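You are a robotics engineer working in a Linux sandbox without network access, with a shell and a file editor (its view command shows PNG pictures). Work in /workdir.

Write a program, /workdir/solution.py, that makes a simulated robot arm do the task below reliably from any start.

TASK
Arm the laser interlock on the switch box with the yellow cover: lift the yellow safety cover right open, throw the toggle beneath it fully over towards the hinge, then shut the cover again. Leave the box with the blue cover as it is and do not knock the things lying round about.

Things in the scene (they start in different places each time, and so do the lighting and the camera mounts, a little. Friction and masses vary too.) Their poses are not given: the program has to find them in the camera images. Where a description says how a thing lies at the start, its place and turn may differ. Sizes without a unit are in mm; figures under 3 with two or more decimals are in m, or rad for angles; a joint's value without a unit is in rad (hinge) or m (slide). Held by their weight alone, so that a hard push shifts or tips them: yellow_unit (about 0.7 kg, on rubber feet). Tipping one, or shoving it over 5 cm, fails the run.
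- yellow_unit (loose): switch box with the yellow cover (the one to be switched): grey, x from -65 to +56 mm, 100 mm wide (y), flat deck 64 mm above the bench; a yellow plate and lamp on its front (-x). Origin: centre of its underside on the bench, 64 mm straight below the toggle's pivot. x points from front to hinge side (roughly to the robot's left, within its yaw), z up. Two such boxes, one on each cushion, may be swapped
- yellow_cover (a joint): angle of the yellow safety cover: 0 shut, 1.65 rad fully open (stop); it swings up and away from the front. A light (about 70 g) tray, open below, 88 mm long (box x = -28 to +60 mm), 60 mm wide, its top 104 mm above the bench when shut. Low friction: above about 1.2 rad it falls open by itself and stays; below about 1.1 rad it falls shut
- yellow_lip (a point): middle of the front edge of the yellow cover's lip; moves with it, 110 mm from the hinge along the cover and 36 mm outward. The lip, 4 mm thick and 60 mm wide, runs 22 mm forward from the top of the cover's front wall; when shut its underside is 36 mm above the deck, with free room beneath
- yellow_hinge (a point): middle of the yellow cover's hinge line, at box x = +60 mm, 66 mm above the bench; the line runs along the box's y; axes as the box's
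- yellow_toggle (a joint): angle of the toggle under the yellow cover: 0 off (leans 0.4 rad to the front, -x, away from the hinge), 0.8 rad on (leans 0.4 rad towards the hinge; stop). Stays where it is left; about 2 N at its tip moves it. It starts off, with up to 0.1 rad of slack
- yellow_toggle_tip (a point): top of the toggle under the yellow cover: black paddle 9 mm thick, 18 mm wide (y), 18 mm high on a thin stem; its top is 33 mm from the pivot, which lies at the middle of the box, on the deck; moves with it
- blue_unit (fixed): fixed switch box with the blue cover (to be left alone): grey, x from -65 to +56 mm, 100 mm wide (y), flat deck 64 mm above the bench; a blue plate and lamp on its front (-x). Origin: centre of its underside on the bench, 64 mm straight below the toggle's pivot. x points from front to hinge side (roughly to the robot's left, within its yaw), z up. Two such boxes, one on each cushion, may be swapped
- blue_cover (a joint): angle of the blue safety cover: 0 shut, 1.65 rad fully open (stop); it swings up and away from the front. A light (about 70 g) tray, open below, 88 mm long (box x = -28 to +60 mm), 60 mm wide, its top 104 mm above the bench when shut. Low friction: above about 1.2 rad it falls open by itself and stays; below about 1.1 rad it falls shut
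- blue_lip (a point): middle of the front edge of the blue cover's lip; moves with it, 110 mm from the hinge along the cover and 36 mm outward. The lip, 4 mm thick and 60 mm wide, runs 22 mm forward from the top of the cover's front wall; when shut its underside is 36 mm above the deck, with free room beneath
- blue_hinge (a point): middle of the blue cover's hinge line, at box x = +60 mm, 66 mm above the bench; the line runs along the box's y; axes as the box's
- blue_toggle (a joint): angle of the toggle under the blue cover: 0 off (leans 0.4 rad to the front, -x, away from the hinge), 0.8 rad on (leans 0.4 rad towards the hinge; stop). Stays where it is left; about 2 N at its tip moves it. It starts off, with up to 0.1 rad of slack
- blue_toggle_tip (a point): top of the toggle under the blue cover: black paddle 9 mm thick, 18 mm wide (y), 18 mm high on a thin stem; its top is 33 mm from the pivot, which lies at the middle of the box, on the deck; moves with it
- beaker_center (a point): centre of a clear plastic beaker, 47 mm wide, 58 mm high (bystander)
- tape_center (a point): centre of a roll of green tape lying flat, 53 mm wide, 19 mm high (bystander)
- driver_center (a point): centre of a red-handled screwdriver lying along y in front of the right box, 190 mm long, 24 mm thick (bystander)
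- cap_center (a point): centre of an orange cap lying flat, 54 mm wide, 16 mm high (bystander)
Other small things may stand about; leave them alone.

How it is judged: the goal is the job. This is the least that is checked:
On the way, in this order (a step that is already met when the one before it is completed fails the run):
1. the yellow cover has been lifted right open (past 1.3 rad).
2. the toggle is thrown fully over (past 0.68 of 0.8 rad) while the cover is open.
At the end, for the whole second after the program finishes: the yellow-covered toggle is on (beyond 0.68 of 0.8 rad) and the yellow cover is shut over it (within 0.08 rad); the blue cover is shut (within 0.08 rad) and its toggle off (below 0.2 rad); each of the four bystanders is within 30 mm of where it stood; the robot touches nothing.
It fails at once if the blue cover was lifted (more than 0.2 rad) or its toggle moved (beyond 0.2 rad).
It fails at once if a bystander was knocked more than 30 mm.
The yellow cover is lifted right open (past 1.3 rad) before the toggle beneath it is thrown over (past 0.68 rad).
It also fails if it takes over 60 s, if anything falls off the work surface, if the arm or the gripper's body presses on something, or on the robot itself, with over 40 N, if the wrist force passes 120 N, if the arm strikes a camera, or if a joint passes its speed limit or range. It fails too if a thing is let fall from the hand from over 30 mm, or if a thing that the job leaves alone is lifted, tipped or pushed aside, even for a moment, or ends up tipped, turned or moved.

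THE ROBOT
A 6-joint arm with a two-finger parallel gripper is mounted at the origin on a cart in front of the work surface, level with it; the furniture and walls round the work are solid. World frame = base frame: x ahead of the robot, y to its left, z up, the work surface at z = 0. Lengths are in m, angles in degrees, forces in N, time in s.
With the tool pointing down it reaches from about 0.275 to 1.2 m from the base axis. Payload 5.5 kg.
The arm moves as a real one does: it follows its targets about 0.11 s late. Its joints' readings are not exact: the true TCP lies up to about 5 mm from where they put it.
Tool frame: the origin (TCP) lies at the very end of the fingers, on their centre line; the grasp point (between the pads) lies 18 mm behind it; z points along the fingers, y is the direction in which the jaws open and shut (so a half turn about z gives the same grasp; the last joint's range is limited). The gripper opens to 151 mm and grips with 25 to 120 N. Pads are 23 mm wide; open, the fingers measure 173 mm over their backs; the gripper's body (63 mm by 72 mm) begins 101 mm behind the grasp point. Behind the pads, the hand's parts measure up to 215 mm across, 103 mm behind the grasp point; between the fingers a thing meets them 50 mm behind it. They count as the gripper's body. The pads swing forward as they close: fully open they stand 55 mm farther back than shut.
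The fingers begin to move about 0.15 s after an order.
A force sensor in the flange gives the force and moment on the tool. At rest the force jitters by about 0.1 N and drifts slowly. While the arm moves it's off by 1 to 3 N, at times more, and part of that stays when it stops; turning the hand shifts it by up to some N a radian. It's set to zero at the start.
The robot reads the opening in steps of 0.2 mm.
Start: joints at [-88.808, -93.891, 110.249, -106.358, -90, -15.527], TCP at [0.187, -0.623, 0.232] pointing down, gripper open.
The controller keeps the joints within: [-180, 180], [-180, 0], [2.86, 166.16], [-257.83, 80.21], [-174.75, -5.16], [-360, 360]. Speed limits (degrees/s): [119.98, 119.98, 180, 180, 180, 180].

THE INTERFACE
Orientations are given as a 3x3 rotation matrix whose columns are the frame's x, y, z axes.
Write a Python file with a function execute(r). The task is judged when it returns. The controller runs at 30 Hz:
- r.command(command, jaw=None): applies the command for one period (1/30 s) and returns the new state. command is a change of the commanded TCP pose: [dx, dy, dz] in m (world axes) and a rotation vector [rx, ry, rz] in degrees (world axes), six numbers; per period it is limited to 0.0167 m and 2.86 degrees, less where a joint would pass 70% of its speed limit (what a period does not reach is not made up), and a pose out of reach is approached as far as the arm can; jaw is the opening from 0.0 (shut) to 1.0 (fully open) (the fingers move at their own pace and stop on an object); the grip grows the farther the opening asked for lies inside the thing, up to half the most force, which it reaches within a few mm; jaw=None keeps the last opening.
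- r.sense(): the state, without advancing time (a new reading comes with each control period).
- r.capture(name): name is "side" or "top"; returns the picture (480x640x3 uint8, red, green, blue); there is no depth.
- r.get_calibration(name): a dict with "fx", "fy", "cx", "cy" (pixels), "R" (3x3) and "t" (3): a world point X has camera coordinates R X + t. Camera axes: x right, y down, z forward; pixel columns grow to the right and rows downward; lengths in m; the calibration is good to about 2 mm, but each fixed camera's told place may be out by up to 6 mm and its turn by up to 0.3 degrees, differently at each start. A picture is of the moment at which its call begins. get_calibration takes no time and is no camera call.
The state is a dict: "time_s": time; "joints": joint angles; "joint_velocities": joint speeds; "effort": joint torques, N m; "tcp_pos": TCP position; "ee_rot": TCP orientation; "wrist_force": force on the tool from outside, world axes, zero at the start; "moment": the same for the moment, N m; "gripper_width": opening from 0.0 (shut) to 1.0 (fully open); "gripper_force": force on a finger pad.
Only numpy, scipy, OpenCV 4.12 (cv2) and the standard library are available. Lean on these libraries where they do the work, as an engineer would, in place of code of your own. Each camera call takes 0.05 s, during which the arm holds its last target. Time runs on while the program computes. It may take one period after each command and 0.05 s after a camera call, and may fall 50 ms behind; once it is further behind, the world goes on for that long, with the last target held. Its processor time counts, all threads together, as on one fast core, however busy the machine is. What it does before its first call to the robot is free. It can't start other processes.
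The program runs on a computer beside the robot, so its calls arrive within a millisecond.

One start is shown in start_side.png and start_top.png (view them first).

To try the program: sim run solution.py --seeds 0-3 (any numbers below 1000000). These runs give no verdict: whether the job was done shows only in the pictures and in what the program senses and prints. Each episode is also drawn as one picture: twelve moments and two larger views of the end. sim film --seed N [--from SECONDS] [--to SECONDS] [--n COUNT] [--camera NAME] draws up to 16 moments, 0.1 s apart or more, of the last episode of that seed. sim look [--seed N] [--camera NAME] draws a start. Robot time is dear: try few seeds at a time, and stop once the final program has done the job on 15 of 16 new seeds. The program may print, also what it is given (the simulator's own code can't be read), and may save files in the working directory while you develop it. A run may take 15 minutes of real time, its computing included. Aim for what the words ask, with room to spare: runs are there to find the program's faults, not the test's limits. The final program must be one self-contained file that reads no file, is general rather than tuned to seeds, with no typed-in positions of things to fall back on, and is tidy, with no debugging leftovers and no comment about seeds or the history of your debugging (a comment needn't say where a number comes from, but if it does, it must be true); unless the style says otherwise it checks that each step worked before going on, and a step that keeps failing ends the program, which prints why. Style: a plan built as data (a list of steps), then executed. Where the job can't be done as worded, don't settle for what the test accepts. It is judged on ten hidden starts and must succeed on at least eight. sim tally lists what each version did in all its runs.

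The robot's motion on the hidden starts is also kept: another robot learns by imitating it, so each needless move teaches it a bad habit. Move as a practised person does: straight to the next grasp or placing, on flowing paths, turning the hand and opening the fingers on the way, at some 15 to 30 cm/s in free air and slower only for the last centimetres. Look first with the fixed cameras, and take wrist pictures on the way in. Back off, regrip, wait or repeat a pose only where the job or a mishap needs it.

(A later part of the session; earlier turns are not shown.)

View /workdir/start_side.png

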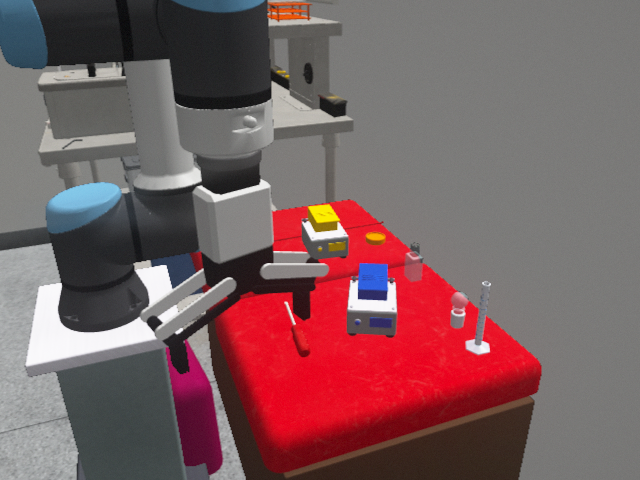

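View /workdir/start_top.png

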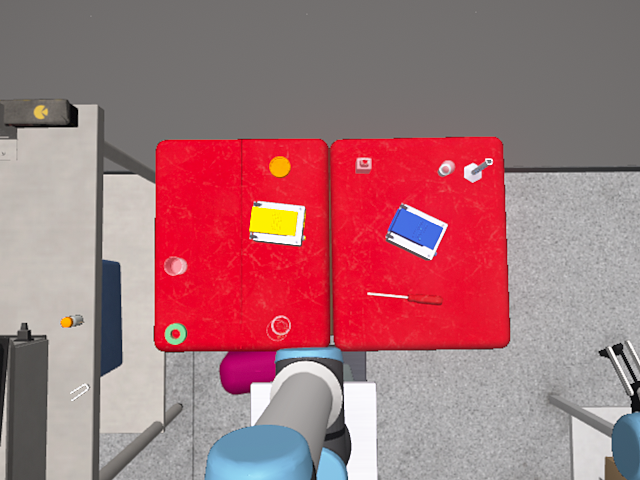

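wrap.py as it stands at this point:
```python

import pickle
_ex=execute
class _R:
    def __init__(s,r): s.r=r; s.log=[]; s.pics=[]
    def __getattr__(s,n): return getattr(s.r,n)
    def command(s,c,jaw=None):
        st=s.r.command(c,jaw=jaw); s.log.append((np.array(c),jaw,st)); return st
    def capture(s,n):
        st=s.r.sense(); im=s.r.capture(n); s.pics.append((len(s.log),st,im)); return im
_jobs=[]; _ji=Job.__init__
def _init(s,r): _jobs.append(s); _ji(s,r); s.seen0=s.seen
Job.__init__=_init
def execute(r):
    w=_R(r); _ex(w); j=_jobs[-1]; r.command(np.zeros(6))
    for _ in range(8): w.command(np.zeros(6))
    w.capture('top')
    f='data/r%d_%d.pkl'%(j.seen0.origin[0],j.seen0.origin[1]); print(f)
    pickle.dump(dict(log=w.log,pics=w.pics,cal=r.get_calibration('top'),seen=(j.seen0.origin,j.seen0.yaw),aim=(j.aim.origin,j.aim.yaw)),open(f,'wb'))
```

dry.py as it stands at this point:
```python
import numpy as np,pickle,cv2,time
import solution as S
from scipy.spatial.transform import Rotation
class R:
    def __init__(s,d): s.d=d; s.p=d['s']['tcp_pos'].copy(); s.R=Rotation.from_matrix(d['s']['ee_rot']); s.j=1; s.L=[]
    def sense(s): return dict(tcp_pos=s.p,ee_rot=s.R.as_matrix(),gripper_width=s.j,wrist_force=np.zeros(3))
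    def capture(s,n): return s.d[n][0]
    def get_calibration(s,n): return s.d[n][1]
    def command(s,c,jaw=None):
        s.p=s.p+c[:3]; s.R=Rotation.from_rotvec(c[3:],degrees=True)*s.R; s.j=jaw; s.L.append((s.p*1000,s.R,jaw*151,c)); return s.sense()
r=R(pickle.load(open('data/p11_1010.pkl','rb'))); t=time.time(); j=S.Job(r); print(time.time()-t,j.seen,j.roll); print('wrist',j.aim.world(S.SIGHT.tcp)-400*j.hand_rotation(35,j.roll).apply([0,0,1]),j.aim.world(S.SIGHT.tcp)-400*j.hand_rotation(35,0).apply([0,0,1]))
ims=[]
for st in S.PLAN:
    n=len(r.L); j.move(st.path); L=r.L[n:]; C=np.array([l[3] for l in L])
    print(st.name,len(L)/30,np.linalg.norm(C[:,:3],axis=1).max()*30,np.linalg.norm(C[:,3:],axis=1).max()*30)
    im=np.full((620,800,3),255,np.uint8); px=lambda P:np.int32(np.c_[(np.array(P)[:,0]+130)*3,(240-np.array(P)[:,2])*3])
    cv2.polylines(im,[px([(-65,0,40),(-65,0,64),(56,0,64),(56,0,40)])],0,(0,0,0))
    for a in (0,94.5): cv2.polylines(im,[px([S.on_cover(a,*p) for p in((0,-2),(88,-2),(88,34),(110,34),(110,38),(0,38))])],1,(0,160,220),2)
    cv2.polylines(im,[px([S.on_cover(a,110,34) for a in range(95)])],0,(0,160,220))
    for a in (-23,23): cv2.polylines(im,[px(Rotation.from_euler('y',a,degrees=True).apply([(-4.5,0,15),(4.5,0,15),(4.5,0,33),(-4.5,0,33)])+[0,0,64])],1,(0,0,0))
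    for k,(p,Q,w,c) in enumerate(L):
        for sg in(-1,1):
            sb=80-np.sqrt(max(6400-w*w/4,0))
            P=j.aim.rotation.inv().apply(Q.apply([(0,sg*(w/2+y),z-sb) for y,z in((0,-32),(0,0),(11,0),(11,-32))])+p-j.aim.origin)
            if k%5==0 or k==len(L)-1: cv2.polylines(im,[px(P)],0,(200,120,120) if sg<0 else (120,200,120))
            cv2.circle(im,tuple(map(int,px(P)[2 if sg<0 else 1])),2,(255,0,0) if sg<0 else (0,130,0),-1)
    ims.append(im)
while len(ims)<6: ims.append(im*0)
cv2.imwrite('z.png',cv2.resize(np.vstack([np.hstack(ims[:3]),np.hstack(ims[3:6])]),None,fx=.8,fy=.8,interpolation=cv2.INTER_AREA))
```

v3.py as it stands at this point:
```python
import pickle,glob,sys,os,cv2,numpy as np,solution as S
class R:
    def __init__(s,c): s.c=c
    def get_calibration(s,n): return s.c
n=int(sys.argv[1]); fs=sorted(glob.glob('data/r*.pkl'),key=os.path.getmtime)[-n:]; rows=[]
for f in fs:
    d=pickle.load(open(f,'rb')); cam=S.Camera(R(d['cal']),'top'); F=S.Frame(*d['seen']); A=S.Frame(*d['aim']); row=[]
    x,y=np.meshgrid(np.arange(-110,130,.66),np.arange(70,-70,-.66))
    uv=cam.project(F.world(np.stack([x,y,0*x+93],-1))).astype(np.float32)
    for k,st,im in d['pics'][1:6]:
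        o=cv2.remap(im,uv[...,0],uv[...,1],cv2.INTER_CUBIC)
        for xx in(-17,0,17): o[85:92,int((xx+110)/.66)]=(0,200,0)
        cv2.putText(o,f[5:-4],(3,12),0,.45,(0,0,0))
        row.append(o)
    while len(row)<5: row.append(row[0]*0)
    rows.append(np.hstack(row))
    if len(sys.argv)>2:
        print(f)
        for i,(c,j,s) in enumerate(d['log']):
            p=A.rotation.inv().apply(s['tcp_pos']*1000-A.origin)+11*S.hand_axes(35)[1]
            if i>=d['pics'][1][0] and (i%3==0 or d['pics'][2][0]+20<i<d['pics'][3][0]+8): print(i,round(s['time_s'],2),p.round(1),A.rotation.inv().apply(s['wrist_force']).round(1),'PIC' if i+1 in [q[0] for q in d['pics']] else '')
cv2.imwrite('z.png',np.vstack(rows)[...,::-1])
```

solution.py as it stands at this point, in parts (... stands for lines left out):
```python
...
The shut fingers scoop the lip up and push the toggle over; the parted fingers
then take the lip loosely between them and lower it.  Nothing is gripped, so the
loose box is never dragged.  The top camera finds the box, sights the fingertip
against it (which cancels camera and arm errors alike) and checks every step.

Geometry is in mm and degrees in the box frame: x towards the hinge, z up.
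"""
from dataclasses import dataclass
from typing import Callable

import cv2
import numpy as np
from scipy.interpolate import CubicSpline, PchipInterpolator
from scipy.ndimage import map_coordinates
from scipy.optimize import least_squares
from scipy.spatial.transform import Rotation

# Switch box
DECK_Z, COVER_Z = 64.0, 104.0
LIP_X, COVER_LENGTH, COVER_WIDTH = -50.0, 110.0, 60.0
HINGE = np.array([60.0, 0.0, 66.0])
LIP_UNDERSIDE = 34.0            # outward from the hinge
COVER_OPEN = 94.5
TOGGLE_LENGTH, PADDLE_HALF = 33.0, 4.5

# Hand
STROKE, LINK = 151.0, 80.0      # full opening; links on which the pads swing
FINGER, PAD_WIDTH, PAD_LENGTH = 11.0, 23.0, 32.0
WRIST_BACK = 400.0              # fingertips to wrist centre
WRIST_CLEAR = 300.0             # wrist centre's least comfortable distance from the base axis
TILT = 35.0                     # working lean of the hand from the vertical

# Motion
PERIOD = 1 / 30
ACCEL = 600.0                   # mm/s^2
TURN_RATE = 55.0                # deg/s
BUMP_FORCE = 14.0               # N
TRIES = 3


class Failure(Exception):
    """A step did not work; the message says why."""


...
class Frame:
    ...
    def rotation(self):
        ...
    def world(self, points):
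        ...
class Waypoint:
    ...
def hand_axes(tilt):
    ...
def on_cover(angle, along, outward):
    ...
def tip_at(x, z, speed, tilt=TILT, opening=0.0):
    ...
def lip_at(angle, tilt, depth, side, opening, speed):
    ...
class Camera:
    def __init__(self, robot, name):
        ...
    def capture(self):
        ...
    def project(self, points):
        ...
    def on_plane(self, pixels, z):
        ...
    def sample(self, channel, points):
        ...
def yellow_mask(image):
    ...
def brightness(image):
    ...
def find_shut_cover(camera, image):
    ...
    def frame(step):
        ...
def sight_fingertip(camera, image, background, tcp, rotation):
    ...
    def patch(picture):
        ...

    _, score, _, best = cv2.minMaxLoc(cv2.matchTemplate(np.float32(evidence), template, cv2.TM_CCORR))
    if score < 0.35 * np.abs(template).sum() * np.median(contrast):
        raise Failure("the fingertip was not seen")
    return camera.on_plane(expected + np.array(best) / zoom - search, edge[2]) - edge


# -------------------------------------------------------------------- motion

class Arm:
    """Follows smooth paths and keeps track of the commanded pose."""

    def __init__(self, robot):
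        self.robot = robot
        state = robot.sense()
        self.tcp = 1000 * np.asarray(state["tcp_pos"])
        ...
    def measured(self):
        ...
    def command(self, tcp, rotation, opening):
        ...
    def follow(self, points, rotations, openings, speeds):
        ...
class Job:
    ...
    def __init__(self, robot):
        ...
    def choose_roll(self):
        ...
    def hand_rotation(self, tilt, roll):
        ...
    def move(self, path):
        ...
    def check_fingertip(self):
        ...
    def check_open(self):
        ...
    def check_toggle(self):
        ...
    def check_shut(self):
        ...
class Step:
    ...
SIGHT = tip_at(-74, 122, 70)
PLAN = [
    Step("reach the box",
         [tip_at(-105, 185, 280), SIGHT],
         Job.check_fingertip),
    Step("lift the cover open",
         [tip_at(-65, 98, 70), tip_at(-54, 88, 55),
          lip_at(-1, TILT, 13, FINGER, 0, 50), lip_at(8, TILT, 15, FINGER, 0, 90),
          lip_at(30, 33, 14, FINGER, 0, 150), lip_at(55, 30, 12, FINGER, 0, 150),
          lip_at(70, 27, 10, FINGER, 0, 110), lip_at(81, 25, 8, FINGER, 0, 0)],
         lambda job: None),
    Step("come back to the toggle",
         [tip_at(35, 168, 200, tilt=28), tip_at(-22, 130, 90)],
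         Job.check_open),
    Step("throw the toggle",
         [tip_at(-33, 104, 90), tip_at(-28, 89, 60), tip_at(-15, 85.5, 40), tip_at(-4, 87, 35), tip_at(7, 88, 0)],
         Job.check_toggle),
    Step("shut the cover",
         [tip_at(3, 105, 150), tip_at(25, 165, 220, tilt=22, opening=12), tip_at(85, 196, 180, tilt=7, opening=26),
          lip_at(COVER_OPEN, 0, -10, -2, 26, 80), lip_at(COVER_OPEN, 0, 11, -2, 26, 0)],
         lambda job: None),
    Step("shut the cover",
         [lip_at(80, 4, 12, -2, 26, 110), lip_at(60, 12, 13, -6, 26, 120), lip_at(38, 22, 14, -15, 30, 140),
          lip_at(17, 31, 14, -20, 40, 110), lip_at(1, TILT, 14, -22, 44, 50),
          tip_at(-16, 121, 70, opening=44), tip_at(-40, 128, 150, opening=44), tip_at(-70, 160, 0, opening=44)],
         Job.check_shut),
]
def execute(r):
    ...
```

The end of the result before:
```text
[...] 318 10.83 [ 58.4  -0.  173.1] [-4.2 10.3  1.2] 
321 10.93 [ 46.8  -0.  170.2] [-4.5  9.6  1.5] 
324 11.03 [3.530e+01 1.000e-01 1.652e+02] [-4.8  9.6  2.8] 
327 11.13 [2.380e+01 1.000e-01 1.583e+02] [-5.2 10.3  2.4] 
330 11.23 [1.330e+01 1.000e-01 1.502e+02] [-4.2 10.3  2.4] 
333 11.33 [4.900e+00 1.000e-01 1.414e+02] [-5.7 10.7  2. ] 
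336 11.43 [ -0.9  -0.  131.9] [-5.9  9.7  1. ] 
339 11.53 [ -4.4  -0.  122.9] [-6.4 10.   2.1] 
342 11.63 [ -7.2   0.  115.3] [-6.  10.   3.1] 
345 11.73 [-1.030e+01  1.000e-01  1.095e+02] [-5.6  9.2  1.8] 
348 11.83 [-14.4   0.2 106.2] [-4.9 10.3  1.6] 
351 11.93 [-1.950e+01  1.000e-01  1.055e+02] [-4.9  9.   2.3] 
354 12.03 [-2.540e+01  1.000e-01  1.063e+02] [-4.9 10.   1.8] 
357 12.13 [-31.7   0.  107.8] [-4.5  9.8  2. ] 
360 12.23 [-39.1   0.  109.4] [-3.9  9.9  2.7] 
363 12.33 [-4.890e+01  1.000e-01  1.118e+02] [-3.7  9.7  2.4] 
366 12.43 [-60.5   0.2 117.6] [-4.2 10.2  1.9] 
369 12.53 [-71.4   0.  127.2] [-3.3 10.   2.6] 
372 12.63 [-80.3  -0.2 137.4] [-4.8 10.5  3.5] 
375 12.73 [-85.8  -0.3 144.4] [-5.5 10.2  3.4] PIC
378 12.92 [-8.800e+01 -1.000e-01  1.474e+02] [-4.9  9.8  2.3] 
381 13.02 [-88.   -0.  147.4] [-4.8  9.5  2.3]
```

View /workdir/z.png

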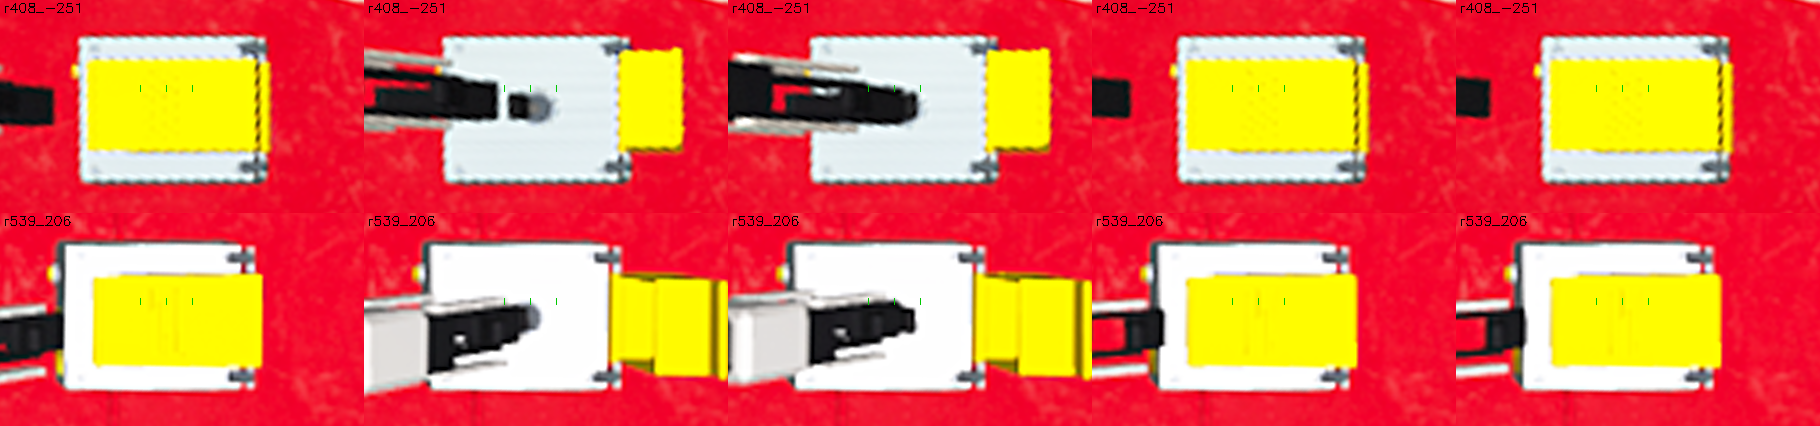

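```bash
cd /workdir; cat > edit.py <<'E'
s=open('solution.py').read()
a=s.index('# -------------------------------------------------------------------- motion')
s=s[:a]+'''def cover_is_open(camera, image, box):
    """Yellow shows where the upright cover's front wall should be, and not over the deck."""
    mask = yellow_mask(image)

    def yellow_share(points):
        return camera.sample(mask, box.world(points)).mean() / 255

    across = [np.array([0, y, 0]) for y in (-15, 0, 15)]
    wall = [on_cover(COVER_OPEN, COVER_WALL, outward) + y for outward in (10, 18, 26) for y in across]
    lid = [np.array([x, 0, COVER_Z]) + y for x in (10, 20, 30) for y in across]
    return yellow_share(wall) > 0.6 and yellow_share(lid) < 0.2


def box_shift(camera, before, after, box):
    """How far the box has slid between two pictures, judged by its hinge end (world mm)."""
    step, search = 0.5, 12.0

    def patch(image, margin):
        x, y = np.meshgrid(np.arange(38 - margin, 78 + margin, step), np.arange(-56 - margin, 56 + margin, step))
        uv = np.float32(camera.project(box.world(np.dstack([x, y, np.full_like(x, DECK_Z)]))))
        return cv2.remap(cv2.extractChannel(image, 2), uv, None, cv2.INTER_LINEAR)

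    best = cv2.minMaxLoc(cv2.matchTemplate(patch(after, search), patch(before, 0), cv2.TM_SQDIFF))[2]
    return box.rotation.apply(np.r_[np.array(best) * step - search, 0])


def toggle_lean(camera, image, box):
    """The toggle's lean towards the hinge (degrees), from the black paddle's hinge-side edge."""
    leans = np.arange(45, -20, -0.5)
    corner = Rotation.from_euler("y", leans, degrees=True).apply([PADDLE_HALF, 0, TOGGLE_LENGTH])
    points = corner[:, None] + [(0, y, DECK_Z) for y in np.linspace(-5, 5, 5)]
    profile = camera.sample(brightness(image), box.world(points)).mean(axis=1)
    return leans[np.argmax(profile <= profile.min() + 0.35 * np.ptp(profile))]


'''+s[a:]
s=s.replace("LIP_UNDERSIDE = 34.0            # outward from the hinge\n","COVER_WALL = 88.0               # hinge to front wall, along the cover\nLIP_UNDERSIDE = 34.0            # outward from the hinge\n")
s=s.replace("TOGGLE_LENGTH, PADDLE_HALF = 33.0, 4.5\n","TOGGLE_LENGTH, PADDLE_HALF = 33.0, 4.5\nTOGGLE_ON = 18.0                # least lean taken as thrown; the stop is at 23\n")
s=s.replace("BUMP_FORCE = 14.0               # N\n","BUMP_FORCE = 12.0               # N of sudden change that counts as a collision\nSTOP_FORCE = 4.0                # N of rise that marks the toggle's stop\n")
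s=s.replace("from dataclasses import dataclass\nfrom typing import Callable","from dataclasses import dataclass\nfrom typing import Callable, Optional, Sequence")
a=s.index('class Arm:')
s=s[:a]+'''def time_path(place, turn, knots, speeds, entry_speed):
    """Path parameters, one per control period, within the speed, turning and acceleration limits."""
    u = np.linspace(0, knots[-1], 300)
    d1, d2 = place(u, 1), place(u, 2)
    rate = np.linalg.norm(d1, axis=1) + 1e-9
    bend = np.linalg.norm(np.cross(d1, d2), axis=1) / rate ** 3 + 1e-9
    twist = np.degrees(np.linalg.norm(turn(u, 1), axis=1)) / rate + 1e-9
    moving = [speed for speed in speeds if speed > 0]
    cruise = np.interp(u, knots[1:len(moving) + 1], moving)
    squared = np.minimum.reduce([cruise, np.sqrt(ACCEL / bend), TURN_RATE / twist]) ** 2
    squared[0] = min(squared[0], entry_speed ** 2)
    squared[-1] = min(squared[-1], speeds[-1] ** 2)

    ds = np.linalg.norm(np.diff(place(u), axis=0), axis=1)
    gain = 2 * ACCEL * np.r_[0, np.cumsum(ds)]
    squared = np.minimum.accumulate(squared - gain) + gain
    squared = np.minimum.accumulate((squared + gain)[::-1])[::-1] - gain
    speed = np.sqrt(np.maximum(squared, 0))
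    times = np.r_[0, np.cumsum(2 * ds / (speed[:-1] + speed[1:] + 1e-9))]
    ticks = np.linspace(0, times[-1], max(round(times[-1] / PERIOD), 1) + 1)[1:]
    return np.interp(ticks, times, u), speed[-1]


class Arm:
    """Follows smooth paths, watching the wrist force, and keeps track of the commanded pose."""

    def __init__(self, robot):
        self.robot = robot
        self.tcp, self.rotation = self.measured()
        self.opening = STROKE * robot.sense()["gripper_width"]
        self.velocity = np.zeros(3)
        self.force = np.zeros(3)            # lightly smoothed
        self.usual_force = np.zeros(3)      # follows the sensor's drift

    def measured(self):
        state = self.robot.sense()
        return 1000 * np.asarray(state["tcp_pos"]), Rotation.from_matrix(state["ee_rot"])

    def command(self, tcp, rotation, opening):
        turn = (rotation * self.rotation.inv()).as_rotvec(degrees=True)
        state = self.robot.command(np.r_[(tcp - self.tcp) / 1000, turn], jaw=opening / STROKE)
        self.tcp, self.rotation, self.opening = tcp, rotation, opening
        self.force += 0.7 * (state["wrist_force"] - self.force)
        self.usual_force += 0.06 * (state["wrist_force"] - self.usual_force)

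    def halt(self):
        """Stay where the arm is now rather than where it was heading."""
        self.command(self.measured()[0], self.rotation, self.opening)

    def back_out(self):
        """Draw the fingers a little way straight back."""
        for _ in range(10):
            self.command(self.tcp - self.rotation.apply([0, 0, 2.5]), self.rotation, self.opening)
        self.usual_force = self.force.copy()

    def follow(self, points, rotations, openings, speeds, stop_force=None):
        """Run one spline through the points, leaving at the last speed; stop early at stop_force."""
        points = np.vstack([self.tcp, points])
        knots = np.r_[0, np.cumsum(np.sqrt(np.linalg.norm(np.diff(points, axis=0), axis=1) + 1e-3))]
        entry_speed = np.linalg.norm(self.velocity)
        entry = (1, knots[1] * self.velocity / entry_speed) if entry_speed > 1 else "natural"
        place = CubicSpline(knots, points, bc_type=(entry, "natural"))
        start = self.rotation
        turn = PchipInterpolator(knots, np.vstack([np.zeros(3), (rotations * start.inv()).as_rotvec()]))
        jaw = PchipInterpolator(knots, np.r_[self.opening, openings])
        ticks, exit_speed = time_path(place, turn, knots, speeds, entry_speed)

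        start_force = self.force.copy()
        self.velocity = np.zeros(3)
        for tcp, rotvec, opening in zip(place(ticks), turn(ticks), jaw(ticks)):
            self.command(tcp, Rotation.from_rotvec(rotvec) * start, max(opening, 0.0))
            if stop_force and np.linalg.norm(self.force - start_force) > stop_force:
                self.halt()
                return
            if np.linalg.norm(self.force - self.usual_force) > BUMP_FORCE:
                self.halt()
                self.back_out()
                raise Failure("the hand met something in its way")
        heading = place(knots[-1], 1)
        self.velocity = exit_speed * heading / np.linalg.norm(heading)


# ----------------------------------------------------------------------- job

class Job:
    """What is known of the box, the moves relative to it, and the checks."""

    def __init__(self, robot):
        self.camera = Camera(robot, "top")
        self.start_image = self.camera.capture()
        self.open_image = None
        self.box = find_shut_cover(self.camera, self.start_image)     # as the camera sees it
        self.hand_offset = np.zeros(3)      # where the camera sees the hand, less where the joints put it
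        self.arm = Arm(robot)
        self.roll = self.choose_roll()

    def choose_roll(self):
        """The least sideways lean of the hand that keeps the wrist clear of the base."""
        for roll in range(0, 21, 5):
            wrist = self.box.world(SIGHT.tcp) - self.hand_rotation(TILT, roll).apply([0, 0, WRIST_BACK])
            if np.linalg.norm(wrist[:2]) >= WRIST_CLEAR:
                break
        return roll

    def hand_rotation(self, tilt, roll):
        along, across = hand_axes(tilt)
        in_plane = Rotation.from_matrix(np.c_[np.cross(along, across), -across, along])
        lean = Rotation.from_rotvec(roll * tilt / TILT * across, degrees=True)
        return self.box.rotation * lean * in_plane

    def move(self, stroke):
        path = stroke.path
        self.arm.follow(self.box.world([w.tcp for w in path]) - self.hand_offset,
                        Rotation.concatenate([self.hand_rotation(w.tilt, self.roll) for w in path]),
                        [w.opening for w in path], [w.speed for w in path], stroke.stop_force)

    def sight_hand(self):
        tcp, rotation = self.arm.measured()
        self.hand_offset = sight_fingertip(self.camera, self.camera.capture(), self.start_image, tcp, rotation)

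    def check_open(self):
        self.open_image = self.camera.capture()
        if not cover_is_open(self.camera, self.open_image, self.box):
            raise Failure("the cover is not standing open")

    def check_toggle(self):
        image = self.camera.capture()
        self.box = Frame(self.box.origin + box_shift(self.camera, self.open_image, image, self.box), self.box.yaw)
        self.open_image = image
        lean = toggle_lean(self.camera, image, self.box)
        if lean < TOGGLE_ON:
            raise Failure(f"the toggle leans only {lean:.0f} degrees towards the hinge")

    def check_shut(self):
        found = find_shut_cover(self.camera, self.camera.capture())
        if np.linalg.norm(found.origin - self.box.origin) > 25:
            raise Failure("the cover is not lying shut on the box")
        self.box = found


# ---------------------------------------------------------------------- plan

@dataclass
class Stroke:
    """One flowing path; with stop_force it ends early on meeting that much more resistance."""
    path: Sequence[Waypoint]
    stop_force: Optional[float] = None


@dataclass
class Step:
    """Strokes, then a check; after a failure the `recovery` step leads into another try."""
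    name: str
    strokes: Sequence[Stroke]
    check: Optional[Callable] = None
    recovery: Optional["Step"] = None


SIGHT = tip_at(-74, 124, 70)                # in front of the lip, fingertip in the top camera's view
ABOVE_TOGGLE = tip_at(-22, 130, 90, tilt=TOGGLE_TILT)
OVER_LIP = tip_at(85, 196, 180, tilt=7, opening=26)

PLAN = [
    Step("reach the box",
         [Stroke([tip_at(-105, 185, 280), SIGHT])],
         Job.sight_hand,
         recovery=Step("draw back", [Stroke([tip_at(-110, 170, 120), tip_at(-125, 215, 0)])])),

    # The fingers are already rising when they meet the lip, so it lifts without wedging.
    Step("lift the cover open",
         [Stroke([tip_at(-66, 99, 70), tip_at(-53, 85, 55),
                  lip_at(-1, TILT, 16, FINGER + 1, 0, 50), lip_at(9, TILT, 15, FINGER, 0, 90),
                  lip_at(30, 33, 14, FINGER, 0, 150), lip_at(55, 30, 12, FINGER, 0, 150),
                  lip_at(70, 27, 10, FINGER, 0, 110), lip_at(81, 25, 8, FINGER, 0, 0)]),
          Stroke([tip_at(35, 168, 200, tilt=27), ABOVE_TOGGLE])],
         Job.check_open,
         recovery=Step("find the cover again",
                       [Stroke([tip_at(-60, 145, 120), tip_at(-80, 128, 0)])], Job.check_shut)),

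    # The push slopes down, which presses the box onto its feet instead of tipping it.
    Step("throw the toggle",
         [Stroke([tip_at(x, z, speed, tilt=TOGGLE_TILT) for x, z, speed in
                  [(-31, 106, 90), (-27, 92, 60), (-15, 87.5, 45), (-6, 87.5, 35), (1, 86.5, 22)]]),
          Stroke([tip_at(x, z, speed, tilt=TOGGLE_TILT) for x, z, speed in
                  [(6, 85.3, 20), (11, 84, 0)]], STOP_FORCE)],
         Job.check_toggle,
         recovery=Step("draw back", [Stroke([tip_at(-8, 102, 80, tilt=TOGGLE_TILT),
                                             tip_at(-25, 120, 0, tilt=TOGGLE_TILT)])])),

    # The far finger draws the lip past its balance, the near one catches it and lets it down.
    Step("shut the cover",
         [Stroke([tip_at(1, 105, 150, tilt=TOGGLE_TILT), tip_at(25, 165, 220, tilt=20, opening=12), OVER_LIP,
                  lip_at(COVER_OPEN, 0, -10, 0, 26, 80), lip_at(COVER_OPEN, 0, 11, -2, 26, 0)]),
          Stroke([lip_at(80, 4, 12, -2, 26, 110), lip_at(60, 12, 13, -6, 26, 120),
                  lip_at(38, 22, 14, -15, 30, 140), lip_at(17, 31, 14, -20, 40, 110),
                  lip_at(1, TILT, 14, -22, 44, 50), tip_at(-16, 121, 70, opening=44),
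                  tip_at(-42, 128, 150, opening=44), tip_at(-80, 160, 0, opening=44)])],
         Job.check_shut,
         recovery=Step("draw back", [Stroke([tip_at(-30, 150, 150, tilt=TOGGLE_TILT), ABOVE_TOGGLE])],
                       Job.check_open)),
]


def perform(job, step):
    for stroke in step.strokes:
        job.move(stroke)
    if step.check:
        step.check(job)


def accomplish(job, step):
    """Try a step until its check passes; raise Failure if it keeps failing."""
    for attempt in range(TRIES):
        try:
            if attempt:
                perform(job, step.recovery)
            perform(job, step)
            return
        except Failure as why:
            print(f"{step.name}, try {attempt + 1}: {why}")
    job.arm.back_out()
    raise Failure(f"could not {step.name}")


def execute(r):
    try:
        job = Job(r)
        for step in PLAN:
            accomplish(job, step)
        print("Interlock armed: toggle on, cover shut.")
    except Failure as why:
        print(f"Stopped: {why}.")
'''
s=s.replace("TILT = 35.0                     # working lean of the hand from the vertical\n","TILT, TOGGLE_TILT = 35.0, 30.0  # hand's lean from the vertical at the shut lip and at the toggle\n")
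open('solution.py','w').write(s)
E
python3 edit.py
python3 - <<'E'
s=open('/workdir/wrap.py').read()
s=s.replace("s.seen0=s.seen","s.seen0=s.box").replace("aim=(j.aim.origin,j.aim.yaw)","aim=(j.seen0.origin-j.hand_offset,j.seen0.yaw)")
s=s.replace("; print(f)","; print(f,'yaw %.0f roll %d'%(j.seen0.yaw,j.roll),'off',j.hand_offset.round(1),'moved',j.seen0.rotation.inv().apply(j.box.origin-j.seen0.origin).round(1),round(j.box.yaw-j.seen0.yaw,1),'lean/shift',_v)")
s+='''
_v=[]
def _spy(f):
    def g(*a):
        o=f(*a); _v.append(np.round(o,1).tolist()); return o
    return g
toggle_lean=_spy(toggle_lean); box_shift=_spy(box_shift)
'''
open('/workdir/wrap.py','w').write(s)
s=open('/workdir/dry.py').read()
s=s.replace("j.seen","j.box").replace("j.aim","j.box").replace("for st in S.PLAN:","for st in [S.Step(p.name,k) for p in S.PLAN for k in ([[q] for q in p.strokes] if 'tog' not in p.name else [p.strokes])]:").replace("j.move(st.path)","[j.move(q) for q in st.strokes]")
s=s.replace("print(st.name,","print(st.name,'z',np.min([l[0][2] for l in L]).round(),np.max([l[0][2] for l in L]).round(),")
open('/workdir/dry.py','w').write(s)
s=open('/workdir/v3.py').read()
s=s.replace("S.hand_axes(35)","S.hand_axes(30)").replace("if i>=d['pics'][1][0] and (i%3==0 or d['pics'][2][0]+20<i<d['pics'][3][0]+8)","if d['pics'][3][0]-24<i<d['pics'][3][0]+6 or (i%2==0 and 22<i-d['pics'][1][0]<40)").replace("n=int(","np.set_printoptions(suppress=True); n=int(")
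open('/workdir/v3.py','w').write(s)
E
python3 dry.py
```

View /workdir/z.png

```text
0.032036542892456055 Frame(origin=array([459.84731597,  44.4402736 ,   0.        ]), yaw=np.float64(61.170858885962886)) 0
wrist [ 309.18836264 -229.27748729  445.35147692] [ 309.18836264 -229.27748729  445.35147692]
reach the box z 118.0 232.0 2.933333333333333 0.2790623651193071 32.47717442849947
lift the cover open z 77.0 168.0 2.4 0.15013601586274627 14.457459959844451
lift the cover open z 124.0 168.0 0.9 0.1998315621514186 9.166707264668489
throw the toggle z 78.0 122.0 1.7666666666666666 0.08909935340560264 9.853385224309532e-14
shut the cover z 79.0 194.0 1.6333333333333333 0.2176036195541051 44.607616814188646
shut the cover z 99.0 168.0 2.6333333333333333 0.14972638269297625 42.54638600033086
```

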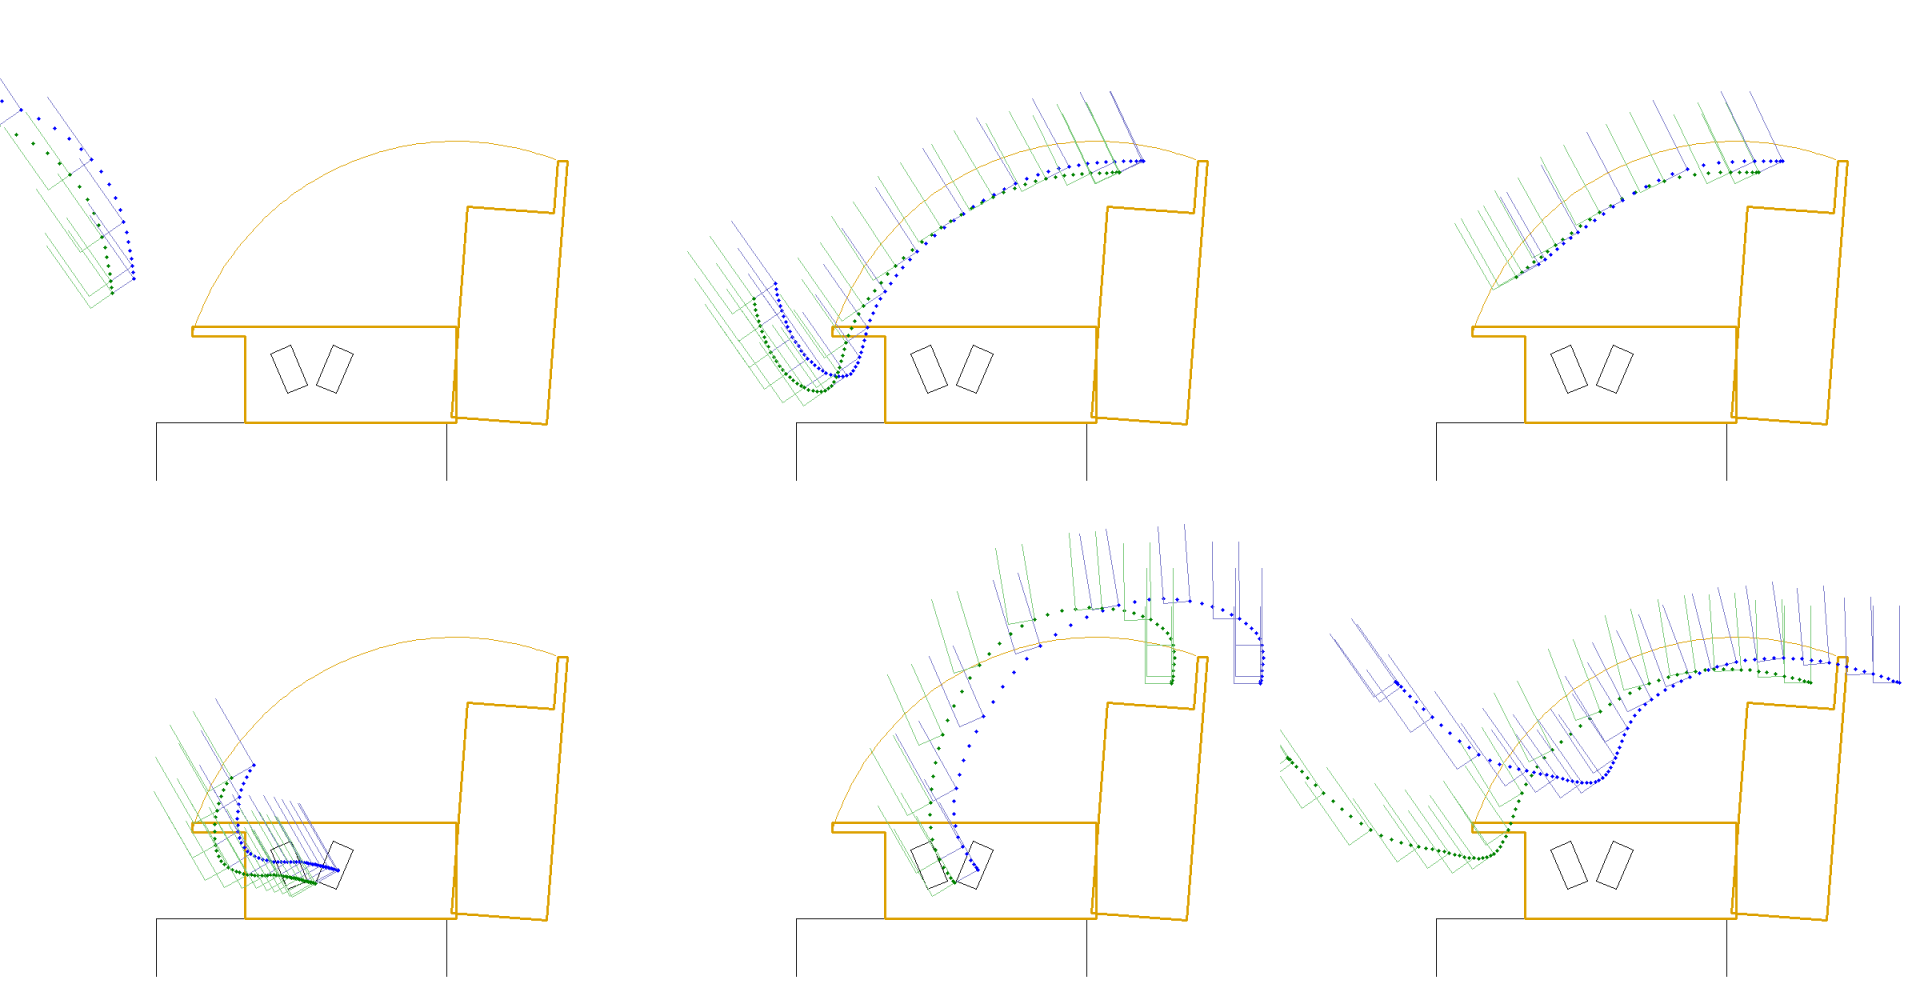

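```bash
cd /workdir; cat solution.py wrap.py > dev.py; sim run dev.py --seeds 0-2; python3 v3.py 3 v
```

View /workdir/z.png

```text
seed 0: ran (19.23 s)
  peaks (forces smoothed over 0.04 s; joint_speed as a share of its limit): {'wrist_N': 17.71, 'joint_speed': 0.41}
  printed:
    throw the toggle, try 1: the toggle leans only 18 degrees towards the hinge
    throw the toggle, try 2: the toggle leans only 18 degrees towards the hinge
    Interlock armed: toggle on, cover shut.
    data/r539_206.pkl yaw 91 roll 0 off [ 3.5  2.9 -0. ] moved [ 2.3 -1.4  0. ] 0.7 lean/shift [[-0.0, 0.5, 0.0], 17.5, [-0.0, 0.5, 0.0], 17.5, [-0.0, 0.5, 0.0], 19.0]
seed 1: ran (13.43 s)
  peaks (forces smoothed over 0.04 s; joint_speed as a share of its limit): {'wrist_N': 10.03, 'joint_speed': 0.38}
  printed:
    Interlock armed: toggle on, cover shut.
    data/r408_-251.pkl yaw 103 roll 0 off [-1.5  9.2  0. ] moved [ 0.9 -0.1  0. ] -0.0 lean/shift [[-0.1, 0.5, 0.0], 19.0]
seed 2: ran (14.82 s)
  peaks (forces smoothed over 0.04 s; joint_speed as a share of its limit): {'wrist_N': 9.29, 'joint_speed': 0.29}
  printed:
    throw the toggle, try 1: the toggle leans only 17 degrees towards the hinge
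    throw the toggle, try 2: the toggle leans only 17 degrees towards the hinge
    throw the toggle, try 3: the toggle leans only 16 degrees towards the hinge
    Stopped: could not throw the toggle.
    data/r481_120.pkl yaw 70 roll 0 off [ 4.2  4.  -0. ] moved [ 3.  -1.5  0. ] 0.0 lean/shift [[0.6, 0.3, 0.0], 17.0, [0.8, 0.8, 0.0], 17.0, [1.0, 1.2, 0.0], 16.5]
seed 0 drawn, picture: /workdir/pics/film_21_0.png
seed 1 drawn, picture: /workdir/pics/film_21_1.png
seed 2 drawn, picture: /workdir/pics/film_21_2.png
3 run
data/r408_-251.pkl
96 3.33 [-51.6   0.   84. ] [ 4.6 -2.8 -0.2] 
98 3.4 [-48.2   0.   82.9] [ 4.1 -3.3  0.4] 
100 3.47 [-44.8   0.1  82.7] [ 4.6 -3.4  0. ] 
102 3.53 [-41.8   0.1  84. ] [ 3.3 -2.6 -0.3] 
104 3.6 [-39.8   0.   86.8] [ 3.  -3.3 -0.8] 
106 3.67 [-38.3   0.   90.6] [ 3.8 -2.8 -0.4] 
108 3.73 [-36.8   0.   95.1] [ 4.7 -3.5 -0.8] 
110 3.8 [-35.2   0.  100.2] [ 4.3 -3.8 -0.5] 
112 3.87 [-33.2   0.  105.8] [ 4.2 -2.9 -1. ] 
196 6.72 [-16.1  -0.   87.7] [ 1.6 -2.5  1.7] 
197 6.75 [-14.8  -0.   87.6] [ 2.2 -3.4  1.8] 
198 6.78 [-13.4  -0.   87.6] [ 2.6 -2.9  1.6] 
199 6.82 [-12.   -0.1  87.6] [ 2.6 -3.4  1.2] 
200 6.85 [-10.7  -0.1  87.6] [ 2.8 -3.3  1.7] 
201 6.88 [-9.4 -0.1 87.6] [ 2.5 -3.5  2.1] 
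202 6.92 [-8.1 -0.1 87.6] [ 2.9 -2.8  2.2] 
203 6.95 [-7.  -0.1 87.6] [ 3.  -2.8  2.8] 
204 6.98 [-5.8 -0.1 87.6] [ 2.6 -3.2  2.7] 
205 7.02 [-4.7 -0.1 87.5] [ 2.5 -3.3  2.8] 
206 7.05 [-3.7 -0.1 87.4] [ 2.5 -3.6  2.5] 
207 7.08 [-2.7 -0.1 87.3] [ 2.8 -3.1  3.2] 
208 7.12 [-1.8 -0.1 87.1] [ 3.6 -2.8  3.3] 
209 7.15 [-1.  -0.1 87. ] [ 3.5 -3.1  3.2] 
210 7.18 [-0.2 -0.1 86.8] [ 3.3 -2.7  2.6] 
211 7.22 [ 0.5 -0.1 86.7] [ 3.3 -3.3  2.8] 
212 7.25 [ 1.2 -0.1 86.5] [ 3.  -2.9  3.3] 
213 7.28 [ 1.9 -0.1 86.4] [ 2.8 -3.1  3.7] 
214 7.32 [ 2.6 -0.1 86.3] [ 3.  -2.8  4.2] 
215 7.35 [ 3.2 -0.1 86.1] [ 2.8 -2.6  3.8] 
216 7.38 [ 3.9 -0.1 86. ] [ 1.1 -2.7  6.7] 
217 7.42 [ 4.2 -0.1 85.9] [-1.4 -2.2  8.9] 
218 7.45 [ 4.6 -0.2 85.8] [-1.1 -2.6 10.4] PIC
219 7.53 [ 4.4 -0.2 86. ] [ 4.1 -2.7  2.1] 
220 7.57 [ 4.3 -0.1 86.1] [ 4.7 -2.9  0.5] 
221 7.6 [ 4.2 -0.1 86.2] [ 5.1 -3.2 -0.2] 
222 7.63 [ 4.1 -0.1 86.8] [ 5.1 -3.2 -0.5] 
223 7.67 [ 3.9 -0.  87.8] [ 4.5 -3.1 -0.6] 
224 7.7 [ 3.6 -0.  89.4] [ 4.9 -3.1 -0.5] 
data/r481_120.pkl
120 4.13 [-49.8   0.   83.3] [0.3 0.8 0.6] 
122 4.2 [-46.4   0.   82.7] [0.9 1.  0.7] 
124 4.27 [-43.2   0.1  83.2] [ 1.3 -0.  -0.1] 
126 4.33 [-40.6   0.2  85.3] [ 0.1  0.1 -0.1] 
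128 4.4 [-38.9   0.1  88.7] [-0.9  0.9  0.3] 
130 4.47 [-37.4   0.1  92.9] [0.7 1.4 0.2] 
132 4.53 [-36.    0.1  97.8] [0.4 1.4 0.4] 
134 4.6 [-34.2   0.1 103.1] [0.3 0.3 0.1] 
219 7.48 [-15.9   0.1  87.7] [0.8 0.6 0.4] 
220 7.52 [-14.4   0.1  87.5] [1.1 0.2 0.3] 
221 7.55 [-13.    0.   87.5] [-2.3  0.5  2. ] 
222 7.58 [-11.7  -0.   87.5] [-2.1  0.4  2.6] 
223 7.62 [-10.4  -0.1  87.5] [-2.4  0.4  2.6] 
224 7.65 [-9.1 -0.1 87.5] [-2.3  0.8  2.4] 
225 7.68 [-7.9 -0.2 87.6] [-2.5  0.4  2.7] 
226 7.72 [-6.7 -0.2 87.6] [-1.9  0.5  2.2] 
227 7.75 [-5.6 -0.2 87.5] [-1.7  0.6  2.4] 
228 7.78 [-4.5 -0.2 87.5] [-1.8  1.3  2.7] 
229 7.82 [-3.5 -0.2 87.4] [-1.7  1.   3.4] 
230 7.85 [-2.5 -0.2 87.3] [-2.   0.9  3.2] 
231 7.88 [-1.6 -0.3 87.1] [-2.1  0.7  3.4] 
232 7.92 [-0.8 -0.3 87. ] [-1.7  0.6  3.5] 
233 7.95 [ 0.  -0.3 86.8] [-1.6  0.8  3.7] 
234 7.98 [ 0.8 -0.3 86.7] [-1.3  0.6  3.9] 
235 8.02 [ 1.5 -0.3 86.6] [-1.4  0.4  4. ] 
236 8.05 [ 2.1 -0.3 86.4] [-0.9  0.6  4.3] 
237 8.08 [ 2.8 -0.3 86.3] [-0.8  1.1  5.1] 
238 8.12 [ 3.5 -0.3 86.2] [-0.7  0.8  5.2] 
239 8.15 [ 4.1 -0.3 86. ] [-1.1  0.6  4.9] 
240 8.18 [ 4.8 -0.3 85.9] [-4.7  1.7  8.8] 
241 8.22 [ 5.3 -0.5 85.8] [-3.8  1.7  9.4] PIC
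242 8.3 [ 5.2 -0.6 86. ] [0.1 1.2 3.3] 
243 8.33 [ 5.  -0.5 86. ] [0.8 0.6 0.4] 
244 8.37 [ 4.7 -0.4 86.1] [1.2 0.8 0.2] 
245 8.4 [ 4.3 -0.3 86.5] [ 1.6  0.3 -0.1] 
246 8.43 [ 3.6 -0.2 87.4] [ 1.3  0.1 -0.4] 
247 8.47 [ 2.7 -0.2 88.7] [ 1.3 -0.3 -0.1] 
data/r539_206.pkl
132 4.53 [-51.7   0.   84. ] [-4.6  9.6  2. ] 
134 4.6 [-48.3   0.   82.8] [-4.7  9.6  2.1] 
136 4.67 [-44.9   0.1  82.7] [-5.3  9.9  1.3] 
138 4.73 [-41.9   0.2  84. ] [-5.   9.7  2. ] 
140 4.8 [-39.8   0.2  86.7] [-8.9 10.6  2.2] 
142 4.87 [-38.3   0.1  90.5] [-8.3 10.4  2.7] 
144 4.93 [-36.8   0.1  95.1] [-4.7  9.8  1.8] 
146 5.0 [-35.2   0.1 100.2] [-5.5  9.6  1.5] 
148 5.07 [-33.3   0.  105.7] [-5.9  9.7  0.6] 
233 7.95 [-14.4   0.   87.5] [-4.6 10.1  2.2] 
234 7.98 [-13.    0.   87.4] [-5.  10.3  2.1] 
235 8.02 [-11.7   0.   87.4] [-8.2 10.3  3.8] 
236 8.05 [-10.4  -0.1  87.5] [-7.4 10.1  3.6] 
237 8.08 [-9.2 -0.1 87.5] [-7.4  9.9  4.3] 
238 8.12 [-7.9 -0.2 87.6] [-7.5 10.3  4.5] 
239 8.15 [-6.7 -0.2 87.6] [-7.8 10.5  4.5] 
240 8.18 [-5.6 -0.2 87.6] [-7.4 10.1  4.7] 
241 8.22 [-4.5 -0.3 87.5] [-7.3 10.4  5.1] 
242 8.25 [-3.5 -0.3 87.4] [-7.8 10.1  5.2] 
243 8.28 [-2.6 -0.3 87.3] [-7.2  9.9  5. ] 
244 8.32 [-1.7 -0.3 87.2] [-7.3 10.1  5.4] 
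245 8.35 [-0.8 -0.3 87. ] [-7.6 10.3  5.7] 
246 8.38 [-0.  -0.3 86.9] [-7.  10.3  5.7] 
247 8.42 [ 0.7 -0.3 86.7] [-6.9 10.2  5.7] 
248 8.45 [ 1.4 -0.3 86.6] [-6.8 10.3  6. ] 
249 8.48 [ 2.1 -0.3 86.5] [-7.1  9.9  6.1] 
250 8.52 [ 2.8 -0.3 86.3] [-6.6 10.3  6.3] 
251 8.55 [ 3.4 -0.3 86.2] [-6.6 10.2  6.4] 
252 8.58 [ 4.1 -0.3 86. ] [-6.4 10.2  6.2] 
253 8.62 [ 4.7 -0.4 85.9] [-7.1 10.3  6.7] 
254 8.65 [ 5.3 -0.4 85.8] [-13.   12.4  13.2] 
255 8.68 [ 5.7 -0.6 85.7] [-15.1  14.6  18.5] PIC
256 8.77 [ 5.5 -0.8 86. ] [-8.4 10.5  6. ] 
257 8.8 [ 5.3 -0.8 86. ] [-6.8  9.9  4.6] 
258 8.83 [ 5.1 -0.7 86.2] [-4.8  9.3  1.7] 
259 8.87 [ 4.8 -0.5 86.5] [-4.2 10.1  1. ] 
260 8.9 [ 4.1 -0.3 87.3] [-4.5 10.   0.9] 
261 8.93 [ 3.1 -0.1 88.6] [-4.1 10.9  1.4]
```

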